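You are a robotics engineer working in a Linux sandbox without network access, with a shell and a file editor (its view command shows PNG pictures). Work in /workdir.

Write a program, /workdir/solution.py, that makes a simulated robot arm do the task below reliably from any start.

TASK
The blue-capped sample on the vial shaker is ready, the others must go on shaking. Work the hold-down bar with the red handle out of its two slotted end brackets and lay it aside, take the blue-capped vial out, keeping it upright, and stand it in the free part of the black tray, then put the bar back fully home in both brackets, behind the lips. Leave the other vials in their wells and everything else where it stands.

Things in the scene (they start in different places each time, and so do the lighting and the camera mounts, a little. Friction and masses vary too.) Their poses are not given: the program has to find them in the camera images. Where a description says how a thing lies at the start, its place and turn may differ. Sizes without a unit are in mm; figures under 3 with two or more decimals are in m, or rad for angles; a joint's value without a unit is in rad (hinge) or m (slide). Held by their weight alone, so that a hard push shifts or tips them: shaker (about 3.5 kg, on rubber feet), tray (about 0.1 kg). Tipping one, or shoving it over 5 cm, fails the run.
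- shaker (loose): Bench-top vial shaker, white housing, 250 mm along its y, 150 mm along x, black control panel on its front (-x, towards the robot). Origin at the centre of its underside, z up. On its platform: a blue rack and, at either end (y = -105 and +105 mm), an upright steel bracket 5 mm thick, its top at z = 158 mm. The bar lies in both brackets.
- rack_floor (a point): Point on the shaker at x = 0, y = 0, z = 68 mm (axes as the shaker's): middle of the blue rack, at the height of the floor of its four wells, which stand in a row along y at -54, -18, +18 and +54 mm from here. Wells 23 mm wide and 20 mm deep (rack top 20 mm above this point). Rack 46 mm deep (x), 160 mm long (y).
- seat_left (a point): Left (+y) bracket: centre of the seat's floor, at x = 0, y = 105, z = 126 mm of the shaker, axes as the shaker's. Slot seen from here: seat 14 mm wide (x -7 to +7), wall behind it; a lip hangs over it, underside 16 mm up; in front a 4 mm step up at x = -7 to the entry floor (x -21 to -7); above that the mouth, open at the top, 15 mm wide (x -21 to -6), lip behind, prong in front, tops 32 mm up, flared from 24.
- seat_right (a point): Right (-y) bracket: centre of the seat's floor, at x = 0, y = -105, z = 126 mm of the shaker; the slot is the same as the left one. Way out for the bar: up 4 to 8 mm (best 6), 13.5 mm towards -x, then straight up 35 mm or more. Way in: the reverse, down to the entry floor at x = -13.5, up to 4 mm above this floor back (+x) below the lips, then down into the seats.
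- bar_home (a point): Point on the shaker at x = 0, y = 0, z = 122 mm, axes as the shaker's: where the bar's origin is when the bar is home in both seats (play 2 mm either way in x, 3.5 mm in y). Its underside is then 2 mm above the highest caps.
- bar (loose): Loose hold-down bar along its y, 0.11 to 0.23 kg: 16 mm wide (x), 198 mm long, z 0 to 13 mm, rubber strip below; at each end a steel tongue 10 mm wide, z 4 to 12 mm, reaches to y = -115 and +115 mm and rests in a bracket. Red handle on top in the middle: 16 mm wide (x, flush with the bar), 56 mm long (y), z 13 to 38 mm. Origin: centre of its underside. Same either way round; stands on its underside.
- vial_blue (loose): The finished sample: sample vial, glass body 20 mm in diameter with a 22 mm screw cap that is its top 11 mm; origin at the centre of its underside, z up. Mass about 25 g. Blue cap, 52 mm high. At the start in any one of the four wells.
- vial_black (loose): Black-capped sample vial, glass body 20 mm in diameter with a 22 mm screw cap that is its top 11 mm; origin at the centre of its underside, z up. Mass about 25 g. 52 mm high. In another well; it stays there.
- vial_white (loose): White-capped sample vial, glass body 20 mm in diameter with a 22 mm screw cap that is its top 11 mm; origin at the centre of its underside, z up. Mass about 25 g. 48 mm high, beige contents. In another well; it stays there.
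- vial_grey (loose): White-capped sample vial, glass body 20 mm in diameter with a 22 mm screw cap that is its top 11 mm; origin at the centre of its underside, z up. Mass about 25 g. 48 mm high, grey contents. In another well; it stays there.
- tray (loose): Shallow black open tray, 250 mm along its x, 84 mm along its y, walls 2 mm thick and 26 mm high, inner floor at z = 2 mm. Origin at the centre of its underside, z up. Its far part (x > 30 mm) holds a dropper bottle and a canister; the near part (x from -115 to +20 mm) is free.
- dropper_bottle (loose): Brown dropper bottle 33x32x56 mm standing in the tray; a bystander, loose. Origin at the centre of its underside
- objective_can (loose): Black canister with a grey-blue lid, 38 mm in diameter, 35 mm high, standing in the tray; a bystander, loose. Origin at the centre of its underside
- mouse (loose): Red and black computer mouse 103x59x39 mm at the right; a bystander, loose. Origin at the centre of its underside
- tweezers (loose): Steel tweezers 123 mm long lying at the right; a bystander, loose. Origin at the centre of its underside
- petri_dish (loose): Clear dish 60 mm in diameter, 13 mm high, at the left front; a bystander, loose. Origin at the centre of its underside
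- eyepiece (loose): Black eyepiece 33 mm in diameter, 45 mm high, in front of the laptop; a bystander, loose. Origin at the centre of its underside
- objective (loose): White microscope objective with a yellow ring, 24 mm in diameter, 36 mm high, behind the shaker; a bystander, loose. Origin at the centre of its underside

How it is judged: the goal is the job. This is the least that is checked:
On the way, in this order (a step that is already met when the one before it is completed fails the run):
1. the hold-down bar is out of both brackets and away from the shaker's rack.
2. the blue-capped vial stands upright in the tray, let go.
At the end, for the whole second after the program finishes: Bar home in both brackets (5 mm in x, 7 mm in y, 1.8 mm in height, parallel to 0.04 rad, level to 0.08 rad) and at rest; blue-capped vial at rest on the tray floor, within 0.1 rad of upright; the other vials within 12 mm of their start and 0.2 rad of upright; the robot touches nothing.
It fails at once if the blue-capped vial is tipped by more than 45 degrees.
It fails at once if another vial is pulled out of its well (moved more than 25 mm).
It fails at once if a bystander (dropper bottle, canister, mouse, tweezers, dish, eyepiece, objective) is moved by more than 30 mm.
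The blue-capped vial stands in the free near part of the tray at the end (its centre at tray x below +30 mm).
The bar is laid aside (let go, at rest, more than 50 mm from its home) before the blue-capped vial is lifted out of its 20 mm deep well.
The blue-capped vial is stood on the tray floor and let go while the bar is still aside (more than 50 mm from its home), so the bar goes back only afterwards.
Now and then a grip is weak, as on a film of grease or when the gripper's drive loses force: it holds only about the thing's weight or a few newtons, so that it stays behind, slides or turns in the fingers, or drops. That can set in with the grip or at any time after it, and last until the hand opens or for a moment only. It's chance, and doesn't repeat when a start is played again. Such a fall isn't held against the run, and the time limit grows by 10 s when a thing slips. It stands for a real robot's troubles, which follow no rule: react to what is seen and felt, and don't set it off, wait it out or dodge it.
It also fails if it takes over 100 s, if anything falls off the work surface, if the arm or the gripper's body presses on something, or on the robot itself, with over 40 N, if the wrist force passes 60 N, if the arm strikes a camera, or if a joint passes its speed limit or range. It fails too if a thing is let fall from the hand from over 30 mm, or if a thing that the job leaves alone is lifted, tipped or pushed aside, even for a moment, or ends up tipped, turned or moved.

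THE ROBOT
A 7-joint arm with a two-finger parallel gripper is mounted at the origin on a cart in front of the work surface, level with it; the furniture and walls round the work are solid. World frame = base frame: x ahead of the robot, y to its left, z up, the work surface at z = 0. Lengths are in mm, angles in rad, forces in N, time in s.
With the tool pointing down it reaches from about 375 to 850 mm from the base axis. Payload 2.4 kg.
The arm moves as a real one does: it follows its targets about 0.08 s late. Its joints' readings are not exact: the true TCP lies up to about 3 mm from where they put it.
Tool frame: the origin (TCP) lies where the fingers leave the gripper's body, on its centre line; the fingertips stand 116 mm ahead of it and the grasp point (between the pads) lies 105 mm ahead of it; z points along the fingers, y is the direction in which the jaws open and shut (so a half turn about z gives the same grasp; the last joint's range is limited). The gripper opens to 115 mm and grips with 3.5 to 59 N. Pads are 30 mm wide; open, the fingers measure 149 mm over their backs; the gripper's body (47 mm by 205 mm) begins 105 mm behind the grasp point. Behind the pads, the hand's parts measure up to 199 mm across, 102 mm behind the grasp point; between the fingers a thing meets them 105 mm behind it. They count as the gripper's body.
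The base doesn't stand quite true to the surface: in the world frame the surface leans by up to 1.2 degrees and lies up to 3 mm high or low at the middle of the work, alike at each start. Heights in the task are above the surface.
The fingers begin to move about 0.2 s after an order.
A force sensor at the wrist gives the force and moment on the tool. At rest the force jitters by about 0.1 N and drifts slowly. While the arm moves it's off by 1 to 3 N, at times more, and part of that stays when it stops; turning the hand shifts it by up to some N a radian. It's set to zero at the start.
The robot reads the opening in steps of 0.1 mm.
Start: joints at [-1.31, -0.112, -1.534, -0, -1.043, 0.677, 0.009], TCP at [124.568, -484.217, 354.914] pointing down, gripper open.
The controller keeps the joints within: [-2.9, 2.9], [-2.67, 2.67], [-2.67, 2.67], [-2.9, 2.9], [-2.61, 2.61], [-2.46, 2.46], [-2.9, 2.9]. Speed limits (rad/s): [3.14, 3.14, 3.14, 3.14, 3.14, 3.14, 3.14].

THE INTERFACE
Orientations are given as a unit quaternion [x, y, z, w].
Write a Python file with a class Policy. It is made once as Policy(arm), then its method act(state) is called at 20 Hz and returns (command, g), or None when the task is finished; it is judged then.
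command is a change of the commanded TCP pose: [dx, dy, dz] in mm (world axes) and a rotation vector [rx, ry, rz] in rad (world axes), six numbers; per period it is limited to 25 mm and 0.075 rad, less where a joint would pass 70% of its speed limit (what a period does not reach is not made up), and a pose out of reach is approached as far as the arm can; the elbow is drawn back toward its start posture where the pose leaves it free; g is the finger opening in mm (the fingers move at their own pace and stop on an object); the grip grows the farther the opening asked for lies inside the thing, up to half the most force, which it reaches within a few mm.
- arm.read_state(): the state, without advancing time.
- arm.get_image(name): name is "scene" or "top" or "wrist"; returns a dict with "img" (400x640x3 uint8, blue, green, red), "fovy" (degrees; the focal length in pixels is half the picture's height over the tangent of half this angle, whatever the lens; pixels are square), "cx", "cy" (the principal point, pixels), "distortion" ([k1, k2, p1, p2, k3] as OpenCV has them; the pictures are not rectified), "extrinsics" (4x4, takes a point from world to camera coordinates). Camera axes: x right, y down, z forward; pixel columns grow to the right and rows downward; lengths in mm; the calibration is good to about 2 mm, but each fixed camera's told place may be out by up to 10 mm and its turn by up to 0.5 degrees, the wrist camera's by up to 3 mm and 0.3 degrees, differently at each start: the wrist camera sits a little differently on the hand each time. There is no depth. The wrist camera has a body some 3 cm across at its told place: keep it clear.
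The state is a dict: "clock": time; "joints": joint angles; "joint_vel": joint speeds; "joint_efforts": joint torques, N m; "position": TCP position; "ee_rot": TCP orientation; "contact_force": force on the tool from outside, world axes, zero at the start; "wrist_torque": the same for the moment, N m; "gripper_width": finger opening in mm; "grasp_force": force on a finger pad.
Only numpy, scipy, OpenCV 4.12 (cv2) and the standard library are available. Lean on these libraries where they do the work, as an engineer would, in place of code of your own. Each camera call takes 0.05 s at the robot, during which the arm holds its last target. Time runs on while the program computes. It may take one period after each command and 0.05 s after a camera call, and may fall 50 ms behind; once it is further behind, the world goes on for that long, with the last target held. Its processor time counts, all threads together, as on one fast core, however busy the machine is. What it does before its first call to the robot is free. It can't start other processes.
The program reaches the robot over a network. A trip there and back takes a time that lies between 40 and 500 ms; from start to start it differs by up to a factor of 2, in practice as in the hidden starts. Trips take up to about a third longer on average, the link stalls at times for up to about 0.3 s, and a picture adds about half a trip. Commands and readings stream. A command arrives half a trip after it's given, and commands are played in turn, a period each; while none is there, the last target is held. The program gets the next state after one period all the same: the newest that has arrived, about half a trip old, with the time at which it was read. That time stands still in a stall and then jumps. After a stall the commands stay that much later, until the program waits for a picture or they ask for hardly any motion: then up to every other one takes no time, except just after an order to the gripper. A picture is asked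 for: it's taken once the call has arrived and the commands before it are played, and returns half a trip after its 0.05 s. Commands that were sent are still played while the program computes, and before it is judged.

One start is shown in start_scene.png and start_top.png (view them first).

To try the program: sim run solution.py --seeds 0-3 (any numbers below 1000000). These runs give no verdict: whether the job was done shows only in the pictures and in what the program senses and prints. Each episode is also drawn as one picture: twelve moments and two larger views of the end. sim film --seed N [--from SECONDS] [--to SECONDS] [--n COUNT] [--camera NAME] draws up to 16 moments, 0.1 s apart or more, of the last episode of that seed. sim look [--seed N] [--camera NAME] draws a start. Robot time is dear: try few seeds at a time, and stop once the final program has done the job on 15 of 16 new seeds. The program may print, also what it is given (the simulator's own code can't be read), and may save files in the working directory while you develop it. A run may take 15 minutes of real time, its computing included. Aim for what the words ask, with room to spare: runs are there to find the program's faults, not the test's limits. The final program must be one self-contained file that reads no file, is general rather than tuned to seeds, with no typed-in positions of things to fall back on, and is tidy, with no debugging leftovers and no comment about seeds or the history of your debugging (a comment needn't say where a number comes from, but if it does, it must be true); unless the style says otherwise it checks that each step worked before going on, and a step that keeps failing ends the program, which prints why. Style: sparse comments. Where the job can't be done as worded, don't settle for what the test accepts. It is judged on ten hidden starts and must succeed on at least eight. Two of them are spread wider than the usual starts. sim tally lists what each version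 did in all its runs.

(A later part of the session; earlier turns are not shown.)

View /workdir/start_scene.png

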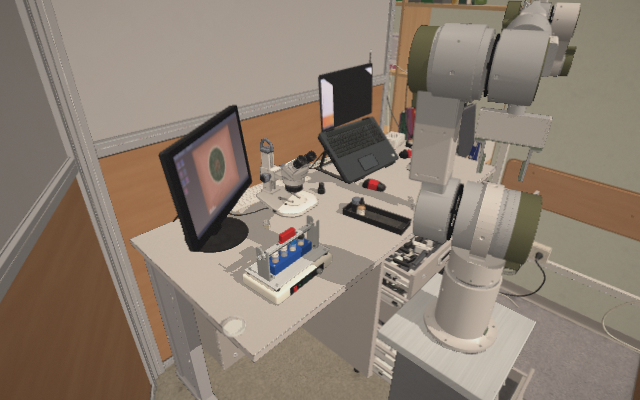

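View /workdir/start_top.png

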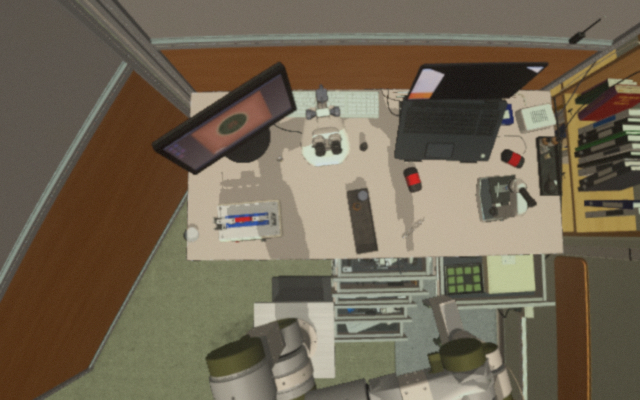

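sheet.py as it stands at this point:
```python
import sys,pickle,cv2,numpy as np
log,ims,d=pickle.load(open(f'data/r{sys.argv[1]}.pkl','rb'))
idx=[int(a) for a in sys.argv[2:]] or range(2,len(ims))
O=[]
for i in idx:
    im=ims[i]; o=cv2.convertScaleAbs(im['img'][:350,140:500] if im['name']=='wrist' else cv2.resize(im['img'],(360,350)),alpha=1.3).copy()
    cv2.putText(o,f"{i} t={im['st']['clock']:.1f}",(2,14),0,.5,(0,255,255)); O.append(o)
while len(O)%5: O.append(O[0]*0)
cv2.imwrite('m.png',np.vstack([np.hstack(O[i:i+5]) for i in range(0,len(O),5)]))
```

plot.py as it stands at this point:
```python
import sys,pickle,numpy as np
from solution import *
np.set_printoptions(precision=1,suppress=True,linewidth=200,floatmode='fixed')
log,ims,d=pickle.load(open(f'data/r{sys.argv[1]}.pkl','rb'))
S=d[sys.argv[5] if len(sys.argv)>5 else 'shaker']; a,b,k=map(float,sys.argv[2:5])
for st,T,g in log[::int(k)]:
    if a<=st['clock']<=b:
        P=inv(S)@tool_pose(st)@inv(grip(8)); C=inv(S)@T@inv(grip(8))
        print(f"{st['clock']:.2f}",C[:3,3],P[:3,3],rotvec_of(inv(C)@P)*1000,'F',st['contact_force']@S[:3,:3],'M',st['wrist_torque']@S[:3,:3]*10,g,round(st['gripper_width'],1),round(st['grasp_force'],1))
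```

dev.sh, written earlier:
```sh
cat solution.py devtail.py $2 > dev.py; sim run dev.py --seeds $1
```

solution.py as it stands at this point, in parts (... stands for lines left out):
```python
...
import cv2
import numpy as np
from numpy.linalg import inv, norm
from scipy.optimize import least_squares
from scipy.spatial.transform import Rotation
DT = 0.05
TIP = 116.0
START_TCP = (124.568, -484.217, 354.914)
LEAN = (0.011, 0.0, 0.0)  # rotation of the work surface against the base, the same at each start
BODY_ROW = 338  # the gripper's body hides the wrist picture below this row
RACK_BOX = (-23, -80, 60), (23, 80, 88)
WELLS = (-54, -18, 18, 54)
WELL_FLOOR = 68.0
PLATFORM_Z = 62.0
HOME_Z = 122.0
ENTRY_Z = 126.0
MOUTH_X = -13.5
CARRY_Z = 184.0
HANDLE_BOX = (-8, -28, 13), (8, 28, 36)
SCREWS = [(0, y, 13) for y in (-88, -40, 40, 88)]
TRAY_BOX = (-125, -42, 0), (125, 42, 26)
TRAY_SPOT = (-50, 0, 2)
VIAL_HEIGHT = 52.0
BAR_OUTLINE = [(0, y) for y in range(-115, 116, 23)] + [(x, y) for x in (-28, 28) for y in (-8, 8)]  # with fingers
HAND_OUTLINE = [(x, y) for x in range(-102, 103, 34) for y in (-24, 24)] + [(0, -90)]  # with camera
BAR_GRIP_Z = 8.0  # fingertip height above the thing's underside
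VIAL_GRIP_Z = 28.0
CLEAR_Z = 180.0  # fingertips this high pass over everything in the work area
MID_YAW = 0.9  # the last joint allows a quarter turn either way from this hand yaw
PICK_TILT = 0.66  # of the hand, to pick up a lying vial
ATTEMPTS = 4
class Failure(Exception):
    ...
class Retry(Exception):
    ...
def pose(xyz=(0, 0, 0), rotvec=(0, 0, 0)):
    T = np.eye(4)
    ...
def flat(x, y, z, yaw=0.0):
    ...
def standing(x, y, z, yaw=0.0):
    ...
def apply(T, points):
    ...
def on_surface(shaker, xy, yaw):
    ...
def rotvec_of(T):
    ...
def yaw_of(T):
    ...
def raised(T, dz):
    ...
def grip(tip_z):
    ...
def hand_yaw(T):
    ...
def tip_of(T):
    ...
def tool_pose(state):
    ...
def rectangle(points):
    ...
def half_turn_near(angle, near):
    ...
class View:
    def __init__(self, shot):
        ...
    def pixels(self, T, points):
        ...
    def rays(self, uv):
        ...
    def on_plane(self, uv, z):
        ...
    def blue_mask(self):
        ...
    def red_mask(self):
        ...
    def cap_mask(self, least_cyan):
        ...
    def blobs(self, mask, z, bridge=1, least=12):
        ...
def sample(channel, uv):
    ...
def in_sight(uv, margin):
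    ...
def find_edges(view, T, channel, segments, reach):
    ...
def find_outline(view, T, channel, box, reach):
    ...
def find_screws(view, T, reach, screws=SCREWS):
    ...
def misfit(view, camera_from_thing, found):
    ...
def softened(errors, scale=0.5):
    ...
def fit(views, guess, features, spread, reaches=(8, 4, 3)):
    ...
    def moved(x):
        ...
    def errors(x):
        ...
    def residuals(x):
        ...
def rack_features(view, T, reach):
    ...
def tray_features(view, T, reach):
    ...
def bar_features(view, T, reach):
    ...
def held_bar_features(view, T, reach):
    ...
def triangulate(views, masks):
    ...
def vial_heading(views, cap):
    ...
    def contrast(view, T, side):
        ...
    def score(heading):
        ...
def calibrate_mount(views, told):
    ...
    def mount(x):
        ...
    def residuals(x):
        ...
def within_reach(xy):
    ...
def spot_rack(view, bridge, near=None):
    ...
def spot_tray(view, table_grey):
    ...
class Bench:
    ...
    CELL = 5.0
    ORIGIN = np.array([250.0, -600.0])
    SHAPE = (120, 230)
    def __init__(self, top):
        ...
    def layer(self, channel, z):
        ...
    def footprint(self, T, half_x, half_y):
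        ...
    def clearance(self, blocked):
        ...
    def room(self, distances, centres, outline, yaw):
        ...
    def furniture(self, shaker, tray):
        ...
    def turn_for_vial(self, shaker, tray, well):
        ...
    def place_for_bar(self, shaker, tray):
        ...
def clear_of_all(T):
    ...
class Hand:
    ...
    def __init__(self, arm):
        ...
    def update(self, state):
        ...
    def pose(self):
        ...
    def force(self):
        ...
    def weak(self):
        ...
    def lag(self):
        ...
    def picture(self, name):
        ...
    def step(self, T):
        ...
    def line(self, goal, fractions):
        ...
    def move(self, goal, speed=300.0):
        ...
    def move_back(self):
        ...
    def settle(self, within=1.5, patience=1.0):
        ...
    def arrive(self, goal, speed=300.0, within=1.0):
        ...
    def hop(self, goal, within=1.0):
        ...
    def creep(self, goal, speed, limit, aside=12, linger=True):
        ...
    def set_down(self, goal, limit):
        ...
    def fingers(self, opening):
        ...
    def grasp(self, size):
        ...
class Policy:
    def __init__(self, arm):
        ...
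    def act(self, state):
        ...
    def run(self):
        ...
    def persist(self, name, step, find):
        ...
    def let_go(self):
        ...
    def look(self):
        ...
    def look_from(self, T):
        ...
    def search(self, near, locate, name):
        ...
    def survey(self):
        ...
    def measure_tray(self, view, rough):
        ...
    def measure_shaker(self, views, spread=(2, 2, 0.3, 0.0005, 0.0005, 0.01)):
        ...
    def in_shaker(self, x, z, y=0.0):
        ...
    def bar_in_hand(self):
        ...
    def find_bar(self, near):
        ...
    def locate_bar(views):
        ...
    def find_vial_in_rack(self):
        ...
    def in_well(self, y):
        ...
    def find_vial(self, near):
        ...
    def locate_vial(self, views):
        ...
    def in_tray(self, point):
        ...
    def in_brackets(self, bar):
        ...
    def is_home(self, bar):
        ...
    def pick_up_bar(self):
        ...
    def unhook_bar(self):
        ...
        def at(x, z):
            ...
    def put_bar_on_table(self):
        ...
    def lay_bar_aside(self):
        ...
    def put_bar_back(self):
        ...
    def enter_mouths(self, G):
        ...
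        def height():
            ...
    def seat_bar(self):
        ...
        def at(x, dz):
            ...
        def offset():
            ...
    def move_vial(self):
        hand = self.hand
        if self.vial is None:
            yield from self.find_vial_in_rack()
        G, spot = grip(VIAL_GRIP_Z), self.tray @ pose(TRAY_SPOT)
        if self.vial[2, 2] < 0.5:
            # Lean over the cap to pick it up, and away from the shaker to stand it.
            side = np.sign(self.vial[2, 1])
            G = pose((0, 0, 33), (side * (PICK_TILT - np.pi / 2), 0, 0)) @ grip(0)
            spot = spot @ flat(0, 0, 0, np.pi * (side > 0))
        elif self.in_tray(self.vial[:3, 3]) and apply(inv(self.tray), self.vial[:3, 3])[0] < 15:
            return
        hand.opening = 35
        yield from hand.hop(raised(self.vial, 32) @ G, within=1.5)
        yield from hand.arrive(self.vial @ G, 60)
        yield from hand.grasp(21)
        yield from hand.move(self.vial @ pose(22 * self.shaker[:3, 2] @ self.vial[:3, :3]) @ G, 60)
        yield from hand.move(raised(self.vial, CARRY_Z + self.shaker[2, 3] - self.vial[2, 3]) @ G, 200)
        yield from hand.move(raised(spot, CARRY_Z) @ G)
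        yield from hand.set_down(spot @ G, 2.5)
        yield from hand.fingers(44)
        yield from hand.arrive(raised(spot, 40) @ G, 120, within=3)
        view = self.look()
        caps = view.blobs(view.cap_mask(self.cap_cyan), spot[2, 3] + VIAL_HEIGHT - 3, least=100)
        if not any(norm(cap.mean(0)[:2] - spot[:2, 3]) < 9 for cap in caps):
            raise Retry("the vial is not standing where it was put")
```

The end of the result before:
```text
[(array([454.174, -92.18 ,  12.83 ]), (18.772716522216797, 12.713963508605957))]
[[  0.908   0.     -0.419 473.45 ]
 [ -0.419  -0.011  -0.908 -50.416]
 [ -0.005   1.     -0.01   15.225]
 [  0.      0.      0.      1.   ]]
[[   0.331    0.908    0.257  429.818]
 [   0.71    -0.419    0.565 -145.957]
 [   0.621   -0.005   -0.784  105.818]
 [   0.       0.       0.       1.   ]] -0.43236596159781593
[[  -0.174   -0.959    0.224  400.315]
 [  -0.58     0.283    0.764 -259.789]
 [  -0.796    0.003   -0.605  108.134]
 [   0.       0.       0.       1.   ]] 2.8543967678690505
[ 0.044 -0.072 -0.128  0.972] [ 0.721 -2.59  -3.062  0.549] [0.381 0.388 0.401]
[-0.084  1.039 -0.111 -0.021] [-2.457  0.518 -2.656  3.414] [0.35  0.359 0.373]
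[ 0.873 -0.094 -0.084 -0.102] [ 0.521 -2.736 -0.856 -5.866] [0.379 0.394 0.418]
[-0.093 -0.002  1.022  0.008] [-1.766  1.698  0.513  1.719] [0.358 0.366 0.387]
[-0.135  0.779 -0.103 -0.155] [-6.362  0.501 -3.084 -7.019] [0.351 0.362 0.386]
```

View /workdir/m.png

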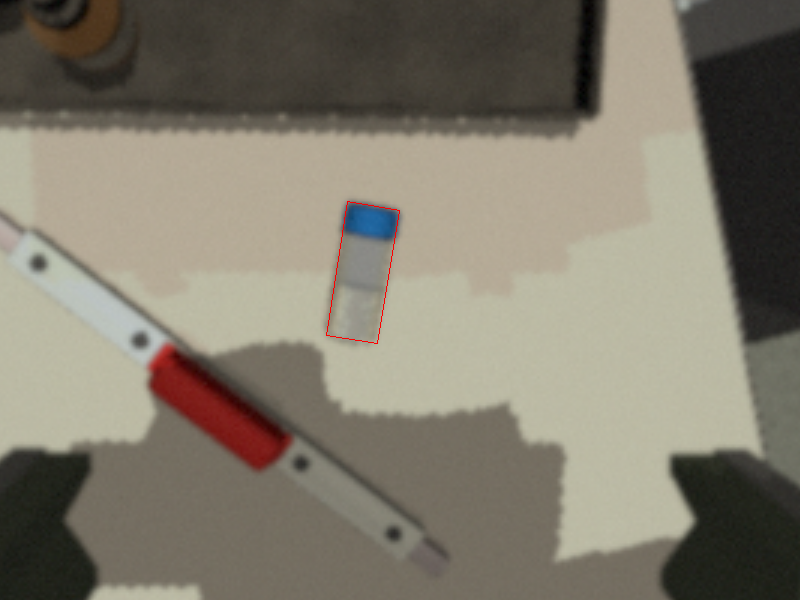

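```bash
cd /workdir; python3 - <<'E'
t=open('tail.py').read()
t=t.replace("G, spot = grip(VIAL_GRIP_Z), self.tray @ pose(TRAY_SPOT)","G, spot, carry_z = grip(VIAL_GRIP_Z), self.tray @ pose(TRAY_SPOT), CARRY_Z")
t=t.replace('''np.pi * (side > 0))
''','''np.pi * (side > 0))
            carry_z += 35
''')
t=t.replace("raised(self.vial, CARRY_Z + self.shaker[2, 3] - self.vial[2, 3])","raised(self.vial, carry_z + self.shaker[2, 3] - self.vial[2, 3])").replace("raised(spot, CARRY_Z)","raised(spot, carry_z)")
t=t.replace("self.vial @ pose(22 * self.shaker[:3, 2] @ self.vial[:3, :3]) @ G","raised(self.vial, 22) @ G")
open('tail.py','w').write(t)
E
cat head.py tail.py > solution.py; sh dev.sh 7 i1.py
```

```text
seed 7: ran (71.16 s, 0.51 s of it while the program computed)
  peaks (forces smoothed over 0.04 s; joint_speed as a share of its limit): {'wrist_N': 14.04, 'joint_speed': 0.64}
  printed:
    [6.2] rack_features [81.5] [-0.4 -0.6  5.5] [ 0.  0. -1.]
    [6.2] bar_features [ 6.  48.5] [-0.8  1.3 -0.3] [ 0. -0.  2.]
    [6.2] tray_features [100.] [-2.4 -3.8 -0. ] [-0.  0. -7.]
    [7.7] bar_features [ 6. 49.] [0.  0.1 0.4] [ 0. -0.  1.]
    [10.7] held_bar_features [4. 9.] [-0.1  0.8  0.2] [-0. -0. -0.]
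    [18.5] touch, short of goal by [ 0.2 -0.2  4.6] tip at [ 530.1 -120.2    9.9] [-2.1  0.9  9. ]
    [20.5] bar_features [ 6. 48.] [-0.2  0.3  1.1] [ 0. -0. -1.]
    [22.8] rack_features [98.] [ 0.  -0.1  0.1] [ 0. -0. -0.]
    [28.5] INJECT [ 504.513 -101.054  215.898]
    [28.8] WEAK 0.0
    [29.4] moving the vial: it slipped out of the fingers
    [47.4] touch, short of goal by [-0.3  0.6  2.2] tip at [ 501.  -328.8   32.4] [-0.5 -1.   2.3]
    [55.9] bar_features [ 6. 48.] [ 0.1 -0.  -0.1] [0. 0. 9.]
    [58.0] WEAK 11.892405208200216
    [61.2] held_bar_features [ 4. 10.] [-0.1  0.3 -2.9] [-0. -0. -0.]
    [64.2] touch, short of goal by [ 0.3 -0.2  3.7] tip at [503.4 167.2 142.8] [-1.6 -0.6  7.6]
    [67.7] touch, short of goal by [ 0.4 -0.1  3.1] tip at [516.8 165.1 138.8] [-1.4 -0.8  6.4]
    [69.8] rack_features [81.] [-0.  -0.   0.1] [ 0.  0. -0.]
    [69.8] bar_features [ 8. 49.] [ 0.3 -0.3 -0.7] [-1. -0.  0.]
    [69.8] done
    [69.8] id 220882
seed 7 drawn, picture: /workdir/pics/film_12_7.png
1 run
```

```bash
cd /workdir; python3 sheet.py 220882 8 9 10 11 12 13 14; python3 plot.py 220882 56.8 61 3; python3 plot.py 220882 44 50 4 tray; sim film --seed 7 --from 33 --to 54 --n 16
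```

View /workdir/m.png

```bash
cd /workdir; cp $(ls -t pics/part_* | head -1) m2.png
```

View /workdir/m2.png

```text
56.87 [  60.9 -280.4    0.9] [  60.6 -280.4    0.7] [-0.1  0.7 -0.1] F [ 0.3 -0.1 -0.1] M [-0.0  0.0  0.1] 38 38.0 0.0
57.02 [  60.9 -280.4    0.9] [  60.6 -280.4    0.5] [-0.1  0.7 -0.1] F [-0.1 -0.5 -0.4] M [-0.0  0.2 -0.0] 38 38.0 0.0
57.17 [  60.9 -280.4    0.9] [  60.9 -280.4    0.5] [-0.1 -0.0 -0.1] F [ 0.0 -0.3 -0.1] M [ 0.0 -0.0 -0.0] 6 38.0 0.0
57.33 [  60.9 -280.4    0.9] [  61.3 -280.4    0.7] [-0.2 -1.0 -0.0] F [ 0.5  0.2 -0.0] M [-0.0 -0.3  0.0] 6 38.0 0.0
57.47 [  60.9 -280.4    0.9] [  61.3 -280.4    0.7] [-0.2 -0.9 -0.1] F [0.2 0.1 0.2] M [-0.1 -0.2  0.0] 6 32.1 0.0
57.62 [  60.9 -280.4    0.9] [  61.3 -280.4    0.5] [-0.2 -1.1 -0.1] F [ 0.3  0.0 -1.1] M [ 0.0 -0.0 -0.1] 6 15.9 29.5
57.77 [  60.9 -280.4    3.6] [  61.2 -280.4    0.6] [-0.2 -1.0 -0.1] F [ 0.6 -0.1 -0.1] M [-0.3 -1.3 -0.0] 6 15.9 29.5
57.92 [  60.9 -280.2   16.6] [  60.8 -280.4    0.5] [-0.1 -0.3 -0.1] F [ 1.6  0.1 -1.1] M [-0.2 -1.7  0.0] 6 15.9 29.5
58.08 [  60.9 -280.0   37.8] [  56.8 -280.1    3.0] [ 0.7  8.6 -0.2] F [-0.7  0.9 -3.3] M [-0.1  0.2  0.0] 6 16.0 11.3
58.23 [  60.8 -279.7   64.5] [  60.0 -280.0   23.7] [0.2 2.4 0.4] F [-0.4 -0.5 -1.2] M [-0.1 -0.7  0.0] 6 15.9 29.5
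58.37 [  60.8 -279.4   94.0] [  60.8 -279.7   48.6] [0.3 0.1 0.9] F [ 0.6 -0.1 -1.8] M [-0.1 -0.1 -0.0] 6 15.9 29.5
58.52 [  60.7 -279.0  123.4] [  61.0 -279.3   79.2] [ 0.3 -0.8  0.4] F [ 0.4 -0.1  0.5] M [-0.1 -0.2 -0.0] 6 15.9 29.5
58.67 [  60.6 -278.8  150.2] [  61.0 -278.9  109.2] [ 0.4 -1.1  0.2] F [ 1.4 -2.0 -1.8] M [ 0.0 -0.1  0.0] 6 15.9 29.5
58.83 [  60.6 -278.5  171.4] [  61.0 -278.5  137.6] [ 0.4 -1.1  0.2] F [ 0.5 -0.9 -1.4] M [ 0.0  0.0 -0.0] 6 15.9 29.5
58.98 [  60.6 -278.4  184.4] [  61.0 -278.3  161.9] [ 0.4 -1.1  0.1] F [ 0.8  0.3 -1.1] M [ 0.0 -0.1 -0.0] 6 15.9 29.5
59.12 [  60.3 -277.4  187.1] [  61.0 -278.1  179.3] [ 0.4 -1.2  0.2] F [ 0.2  0.9 -0.6] M [ 0.1 -0.1 -0.0] 6 15.9 29.5
59.27 [  56.7 -263.9  186.9] [  61.1 -278.0  187.1] [ 0.3 -1.3  0.3] F [-0.0 -0.5 -0.6] M [-0.1 -0.2  0.0] 6 15.9 29.5
59.42 [  49.7 -237.5  186.6] [  59.5 -273.7  187.9] [ 0.0  0.3 -2.6] F [ 0.6 -2.3 -1.8] M [-1.3 -0.2  0.0] 6 15.9 29.5
59.58 [  40.2 -201.9  186.2] [  53.9 -252.9  188.7] [ 0.1  0.3 -0.9] F [-0.6 -1.7  0.8] M [-0.9 -0.4  0.0] 6 15.9 29.5
59.73 [  29.3 -160.7  185.7] [  45.1 -221.2  188.1] [0.0 0.9 0.4] F [-2.0 -0.9 -1.5] M [-0.6 -0.4  0.1] 6 15.9 29.5
59.87 [  17.8 -117.6  185.3] [  35.5 -184.6  188.0] [0.1 0.4 1.3] F [-1.8  0.3 -0.4] M [-0.3 -0.3 -0.0] 6 15.9 29.5
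60.02 [  6.9 -76.4 184.8] [  23.5 -139.6  187.7] [ 0.2 -0.0  1.9] F [ 0.1  0.9 -2.3] M [-0.1 -0.3 -0.0] 6 15.9 29.5
60.17 [ -2.6 -40.8 184.4] [ 12.0 -96.8 187.2] [ 0.5 -0.1  2.5] F [-0.7 -0.3  0.8] M [ 0.4 -0.5  0.0] 6 15.9 29.5
60.33 [ -9.6 -14.4 184.1] [ -1.2 -58.6 186.5] [0.0 1.8 3.1] F [-0.5  0.5 -1.2] M [ 0.5  0.1 -0.0] 6 15.9 29.5
60.48 [-13.2  -0.9 183.9] [ -9.6 -26.8 185.5] [0.7 0.7 3.2] F [-0.6  1.4 -1.1] M [ 0.6 -0.0  0.0] 6 15.9 29.5
60.62 [-13.5   0.0 183.9] [-14.7  -5.8 185.1] [1.1 0.5 3.1] F [-0.9  1.0 -1.1] M [ 1.1  0.3 -0.0] 6 15.9 29.5
60.77 [-13.5   0.0 183.9] [-14.9   0.4 184.3] [0.8 0.6 1.3] F [-0.0  0.9 -1.1] M [ 0.5 -0.0  0.0] 6 15.9 29.5
60.92 [-13.5   0.0 183.9] [-14.5   0.6 184.0] [0.7 0.9 0.6] F [-0.0  0.4 -1.3] M [0.5 0.1 0.1] 6 15.9 29.5
44.06 [-50.0   8.2 204.9] [-49.9   8.1 248.4] [ 7.2  5.2 -5.3] F [-0.6 -0.6 -0.4] M [-9.7  0.1 -0.0] 11 21.4 28.2
44.26 [-50.0   7.6 148.2] [-48.8   7.8 248.2] [3.7 3.0 5.7] F [ 0.6 -0.9  0.2] M [-9.2 -0.5 -0.6] 11 21.4 28.2
44.46 [-50.0   7.0  94.1] [-49.3   7.7 211.9] [2.2 1.4 3.4] F [-1.1 -1.3  1.6] M [-9.5  0.1 -0.1] 11 21.4 28.2
44.66 [-50.0   6.7  63.6] [-50.0   8.0 153.1] [-1.7 -0.3 -0.6] F [-1.2 -1.5 -0.9] M [-9.8  0.1  0.1] 11 21.4 28.2
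44.86 [-50.0   6.7  62.1] [-50.3   7.8  97.1] [-2.4 -0.8 -1.8] F [-0.9  1.0 -0.0] M [-10.5   0.1  -0.0] 11 21.4 28.2
45.06 [-50.0   6.7  62.1] [-50.6   7.6  63.4] [-3.1 -1.1 -2.5] F [-1.7  0.2 -2.1] M [-11.0   0.1  -0.0] 11 21.4 28.2
45.26 [-50.0   6.7  62.1] [-49.5   6.3  62.0] [0.7 0.8 0.3] F [-0.3 -1.0  0.6] M [-9.6 -0.1 -0.3] 11 21.4 28.2
45.45 [-50.0   6.6  56.2] [-49.7   6.4  61.8] [0.3 0.6 0.1] F [-0.5 -1.1  0.5] M [-9.6 -0.0 -0.2] 11 21.4 28.2
45.66 [-50.0   6.5  50.3] [-49.7   5.7  60.5] [2.6 0.9 1.5] F [-0.4 -1.7  0.2] M [-9.6  0.2  0.1] 11 21.4 28.2
45.86 [-50.0   6.5  44.4] [-49.7   6.3  53.4] [1.4 0.4 0.7] F [-0.4 -0.3 -0.3] M [-9.9  0.2 -0.0] 11 21.4 28.2
46.05 [-50.0   6.4  38.5] [-49.9   6.4  46.9] [0.3 0.1 0.0] F [-0.2 -0.5 -0.1] M [-9.9  0.1  0.1] 11 21.4 28.2
46.26 [-50.0   6.4  33.7] [-50.0   6.4  40.5] [ 0.1  0.0 -0.2] F [-0.1 -1.0 -0.8] M [-9.9  0.2  0.0] 11 21.4 28.2
46.46 [-50.0   6.3  32.1] [-50.1   6.5  34.6] [-0.2 -0.1 -0.4] F [-0.5 -0.6 -0.4] M [-10.0   0.2  -0.1] 11 21.4 28.2
46.66 [-50.0   6.3  30.6] [-50.1   6.4  32.7] [-0.2 -0.0 -0.3] F [-0.2 -0.6 -0.2] M [-9.9  0.1 -0.1] 11 21.4 28.2
46.86 [-50.0   6.3  29.0] [-50.2   6.5  31.0] [-0.4 -0.2 -0.5] F [-1.1 -0.1 -0.5] M [-9.9  0.1 -0.0] 11 21.4 28.2
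47.06 [-50.0   6.3  27.4] [-50.2   6.6  29.3] [-0.7 -0.3 -0.7] F [-1.0 -0.4 -0.3] M [-9.9  0.2 -0.0] 11 21.4 28.2
47.26 [-50.0   6.3  25.9] [-50.3   6.7  27.6] [-1.0 -0.4 -0.8] F [-0.6 -0.4 -0.2] M [-9.9  0.1 -0.0] 11 21.4 28.2
47.45 [-50.4   6.9  27.5] [-50.5   7.2  27.5] [-1.3 -0.3  0.8] F [-0.3 -1.4  4.7] M [-1.8 -0.6 -0.7] 44 21.4 28.3
47.66 [-50.4   6.9  27.5] [-50.5   7.4  27.4] [-1.9 -0.5  1.0] F [ 0.1 -1.2  5.6] M [ 0.2 -0.6 -0.9] 44 21.4 28.3
47.86 [-50.4   6.9  27.5] [-50.4   7.0  25.5] [ 0.3  0.4 -0.6] F [-0.9 -0.5 -0.1] M [-9.3  0.1  0.0] 44 34.8 0.0
48.06 [-50.4   6.9  27.5] [-50.3   6.9  25.6] [ 0.5  0.4 -1.1] F [-0.9 -0.3 -0.7] M [-9.6  0.2  0.1] 44 43.9 0.0
48.26 [-50.3   6.9  35.3] [-50.2   6.8  25.7] [ 0.5  0.5 -1.3] F [-1.0 -0.3 -0.6] M [-9.5  0.2  0.1] 44 44.0 0.0
48.46 [-50.1   6.8  57.3] [-50.9   7.5  26.7] [-1.8 -1.4 -3.7] F [-1.0 -0.3 -1.4] M [-10.2   0.1  -0.0] 44 44.0 0.0
48.65 [-50.0   6.8  70.1] [-50.0   7.3  47.0] [ 0.7 -2.1 -1.1] F [-0.6 -1.0  0.0] M [-9.2  0.0 -0.2] 44 44.0 0.0
48.86 [-50.0   6.8  70.1] [-48.6   7.5  69.0] [ 2.9 -1.6  2.8] F [-0.4 -0.8  1.7] M [-8.8  0.0 -0.1] 44 44.0 0.0
49.06 [-50.0   6.8  70.1] [-49.6   7.3  70.1] [ 0.9 -1.1  0.5] F [-0.9 -0.4 -1.2] M [-9.8  0.3  0.2] 44 44.0 0.0
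49.51 [-50.0   7.1 107.0] [-50.0   6.7  70.7] [0.4 0.0 0.2] F [-0.8 -0.5 -0.6] M [-9.8  0.1  0.0] 38 44.0 0.0
49.71 [-50.0   7.8 164.1] [-52.7  10.6  93.2] [-11.8  -5.5  -7.8] F [-1.0  1.3 -2.9] M [-11.2   0.5   0.4] 38 42.0 0.0
49.91 [-49.5   8.2 175.0] [-48.7   6.0 162.2] [ 5.3 -0.7  7.8] F [ 0.5 -0.3  3.7] M [-7.7  0.1 -0.2] 38 38.0 0.0
picture: /workdir/pics/part_1_7.png
```

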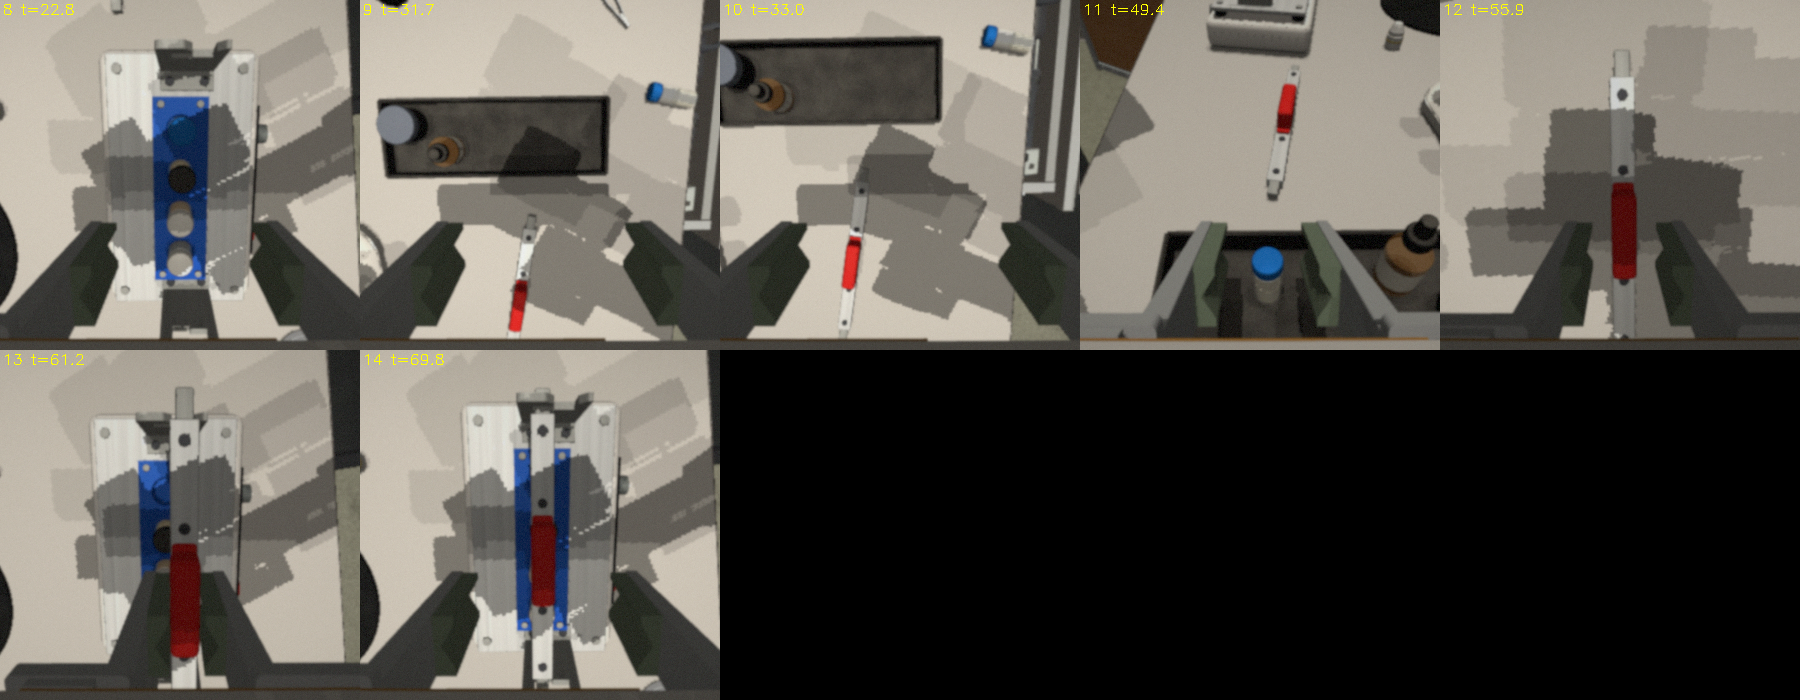

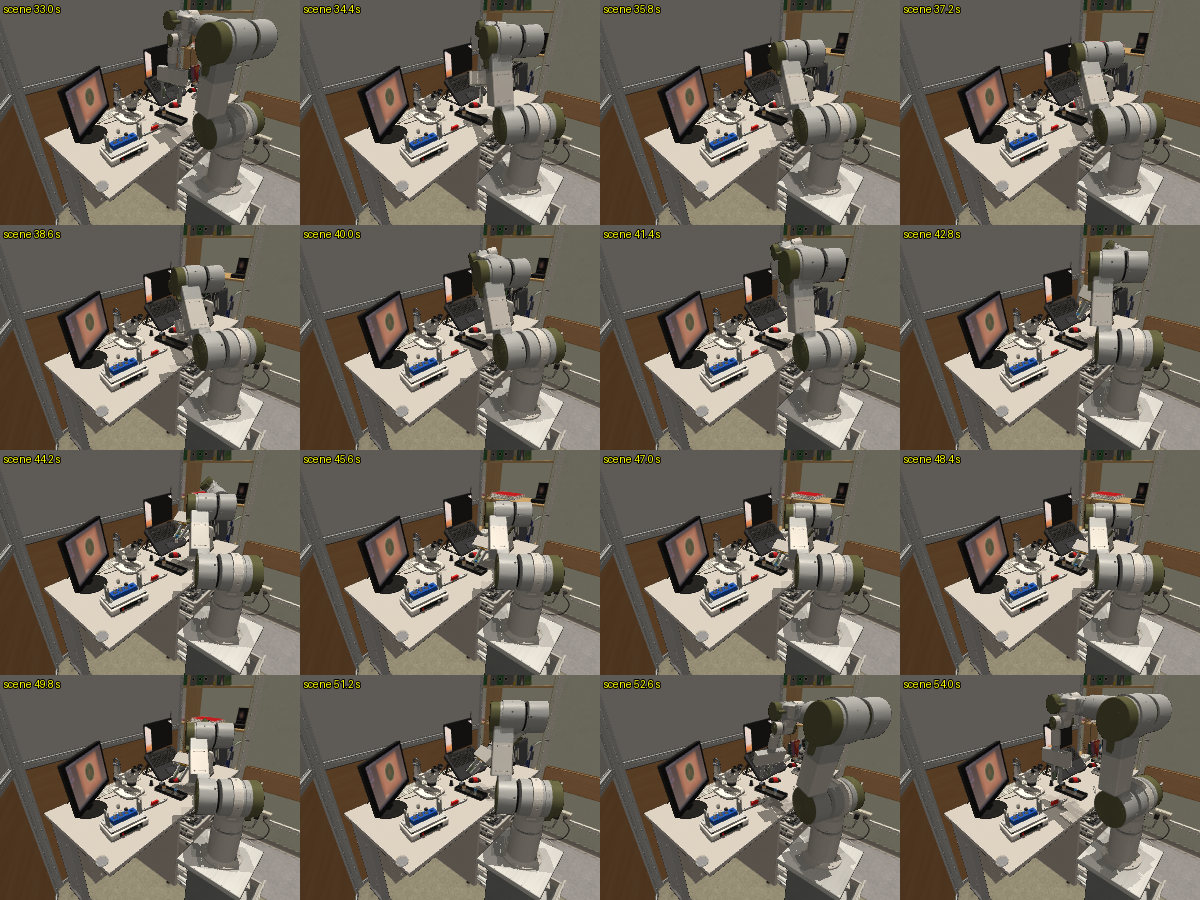

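```bash
cd /workdir; . ./mk.sh; mk i3.py "{1:(10,24),3:(0,14),5:(100,-165)}"; sh dev.sh 8 i3.py
```

```text
seed 8: ran (69.76 s, 0.42 s of it while the program computed)
  peaks (forces smoothed over 0.04 s; joint_speed as a share of its limit): {'wrist_N': 21.19, 'joint_speed': 0.53}
  printed:
    [6.3] rack_features [80.5] [-0.  -0.6  5.9] [0. 0. 1.]
    [6.3] bar_features [ 6.  50.5] [ 0.5 -0.4 -0.8] [-0. -0. -2.]
    [6.3] tray_features [96.] [-0.9  1.9  0. ] [-0.  0. -9.]
    [7.5] bar_features [ 6. 47.] [0.  0.2 0.3] [ 0. -0. -0.]
    [10.4] held_bar_features [ 4. 10.] [0.1 0.9 0.2] [-0.  0. -0.]
    [12.8] INJECT [508.239 129.428 159.59 ]
    [13.1] WEAK 0.0
    [13.6] laying the bar aside: it slipped out of the fingers
    [17.0] bar_features [ 8. 52.] [ 0.   1.3 -1.1] [-1. -4.  4.]
    [18.2] bar_features [ 6. 52.] [-0.1  0.   0.4] [0. 0. 1.]
    [20.9] held_bar_features [ 4. 10.] [0.  0.4 0.3] [-0. -0. -0.]
    [27.4] touch, short of goal by [0.  0.1 3.6] tip at [500.  -99.9   9.9] [-1.9  1.5  6.8]
    [29.3] bar_features [ 6. 50.] [-0.2  0.2 -0.3] [ 0.  0. -4.]
    [31.5] rack_features [98.] [ 0.1 -0.1  0. ] [ 0. -0.  0.]
    [35.5] INJECT [512.388 185.805 118.793]
    [35.8] WEAK 7.378130033612251
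    [36.3] moving the vial: it slipped out of the fingers
    [50.4] touch, short of goal by [ 0.3 -0.3  4.5] tip at [ 484.7 -257.1   31.1] [-0.9  0.6  6.2]
    [55.5] bar_features [ 6. 47.] [-0.   0.  -0.2] [0. 0. 1.]
    [60.7] held_bar_features [ 3. 10.] [ 0.1  0.4 -0.7] [-0.  0. -0.]
    [61.8] INJECT [508.375 129.206 163.945]
    [62.1] WEAK 0.0
    [62.6] touch, short of goal by [ 0.3 -0.2  5.4] tip at [508.8 129.2 151. ] [-1.8 -0.4 11.5]
    [62.7] touch, short of goal by [ 0.3 -0.3 13.8] tip at [508.9 129.2 150.9] [-4.3 -1.  22.2]
    [66.2] touch, short of goal by [ 0.3 -0.2  3.2] tip at [522.2 131.3 147.2] [-1.1 -0.3  5.4]
    [68.3] rack_features [80.] [-0.  -0.1  0.1] [ 0. -0.  0.]
    [68.3] bar_features [ 8. 49.] [ 0.4 -1.7 -1.3] [-1. -0. -0.]
    [68.3] done
    [68.3] id 471342
seed 8 drawn, picture: /workdir/pics/film_13_8.png
1 run
```

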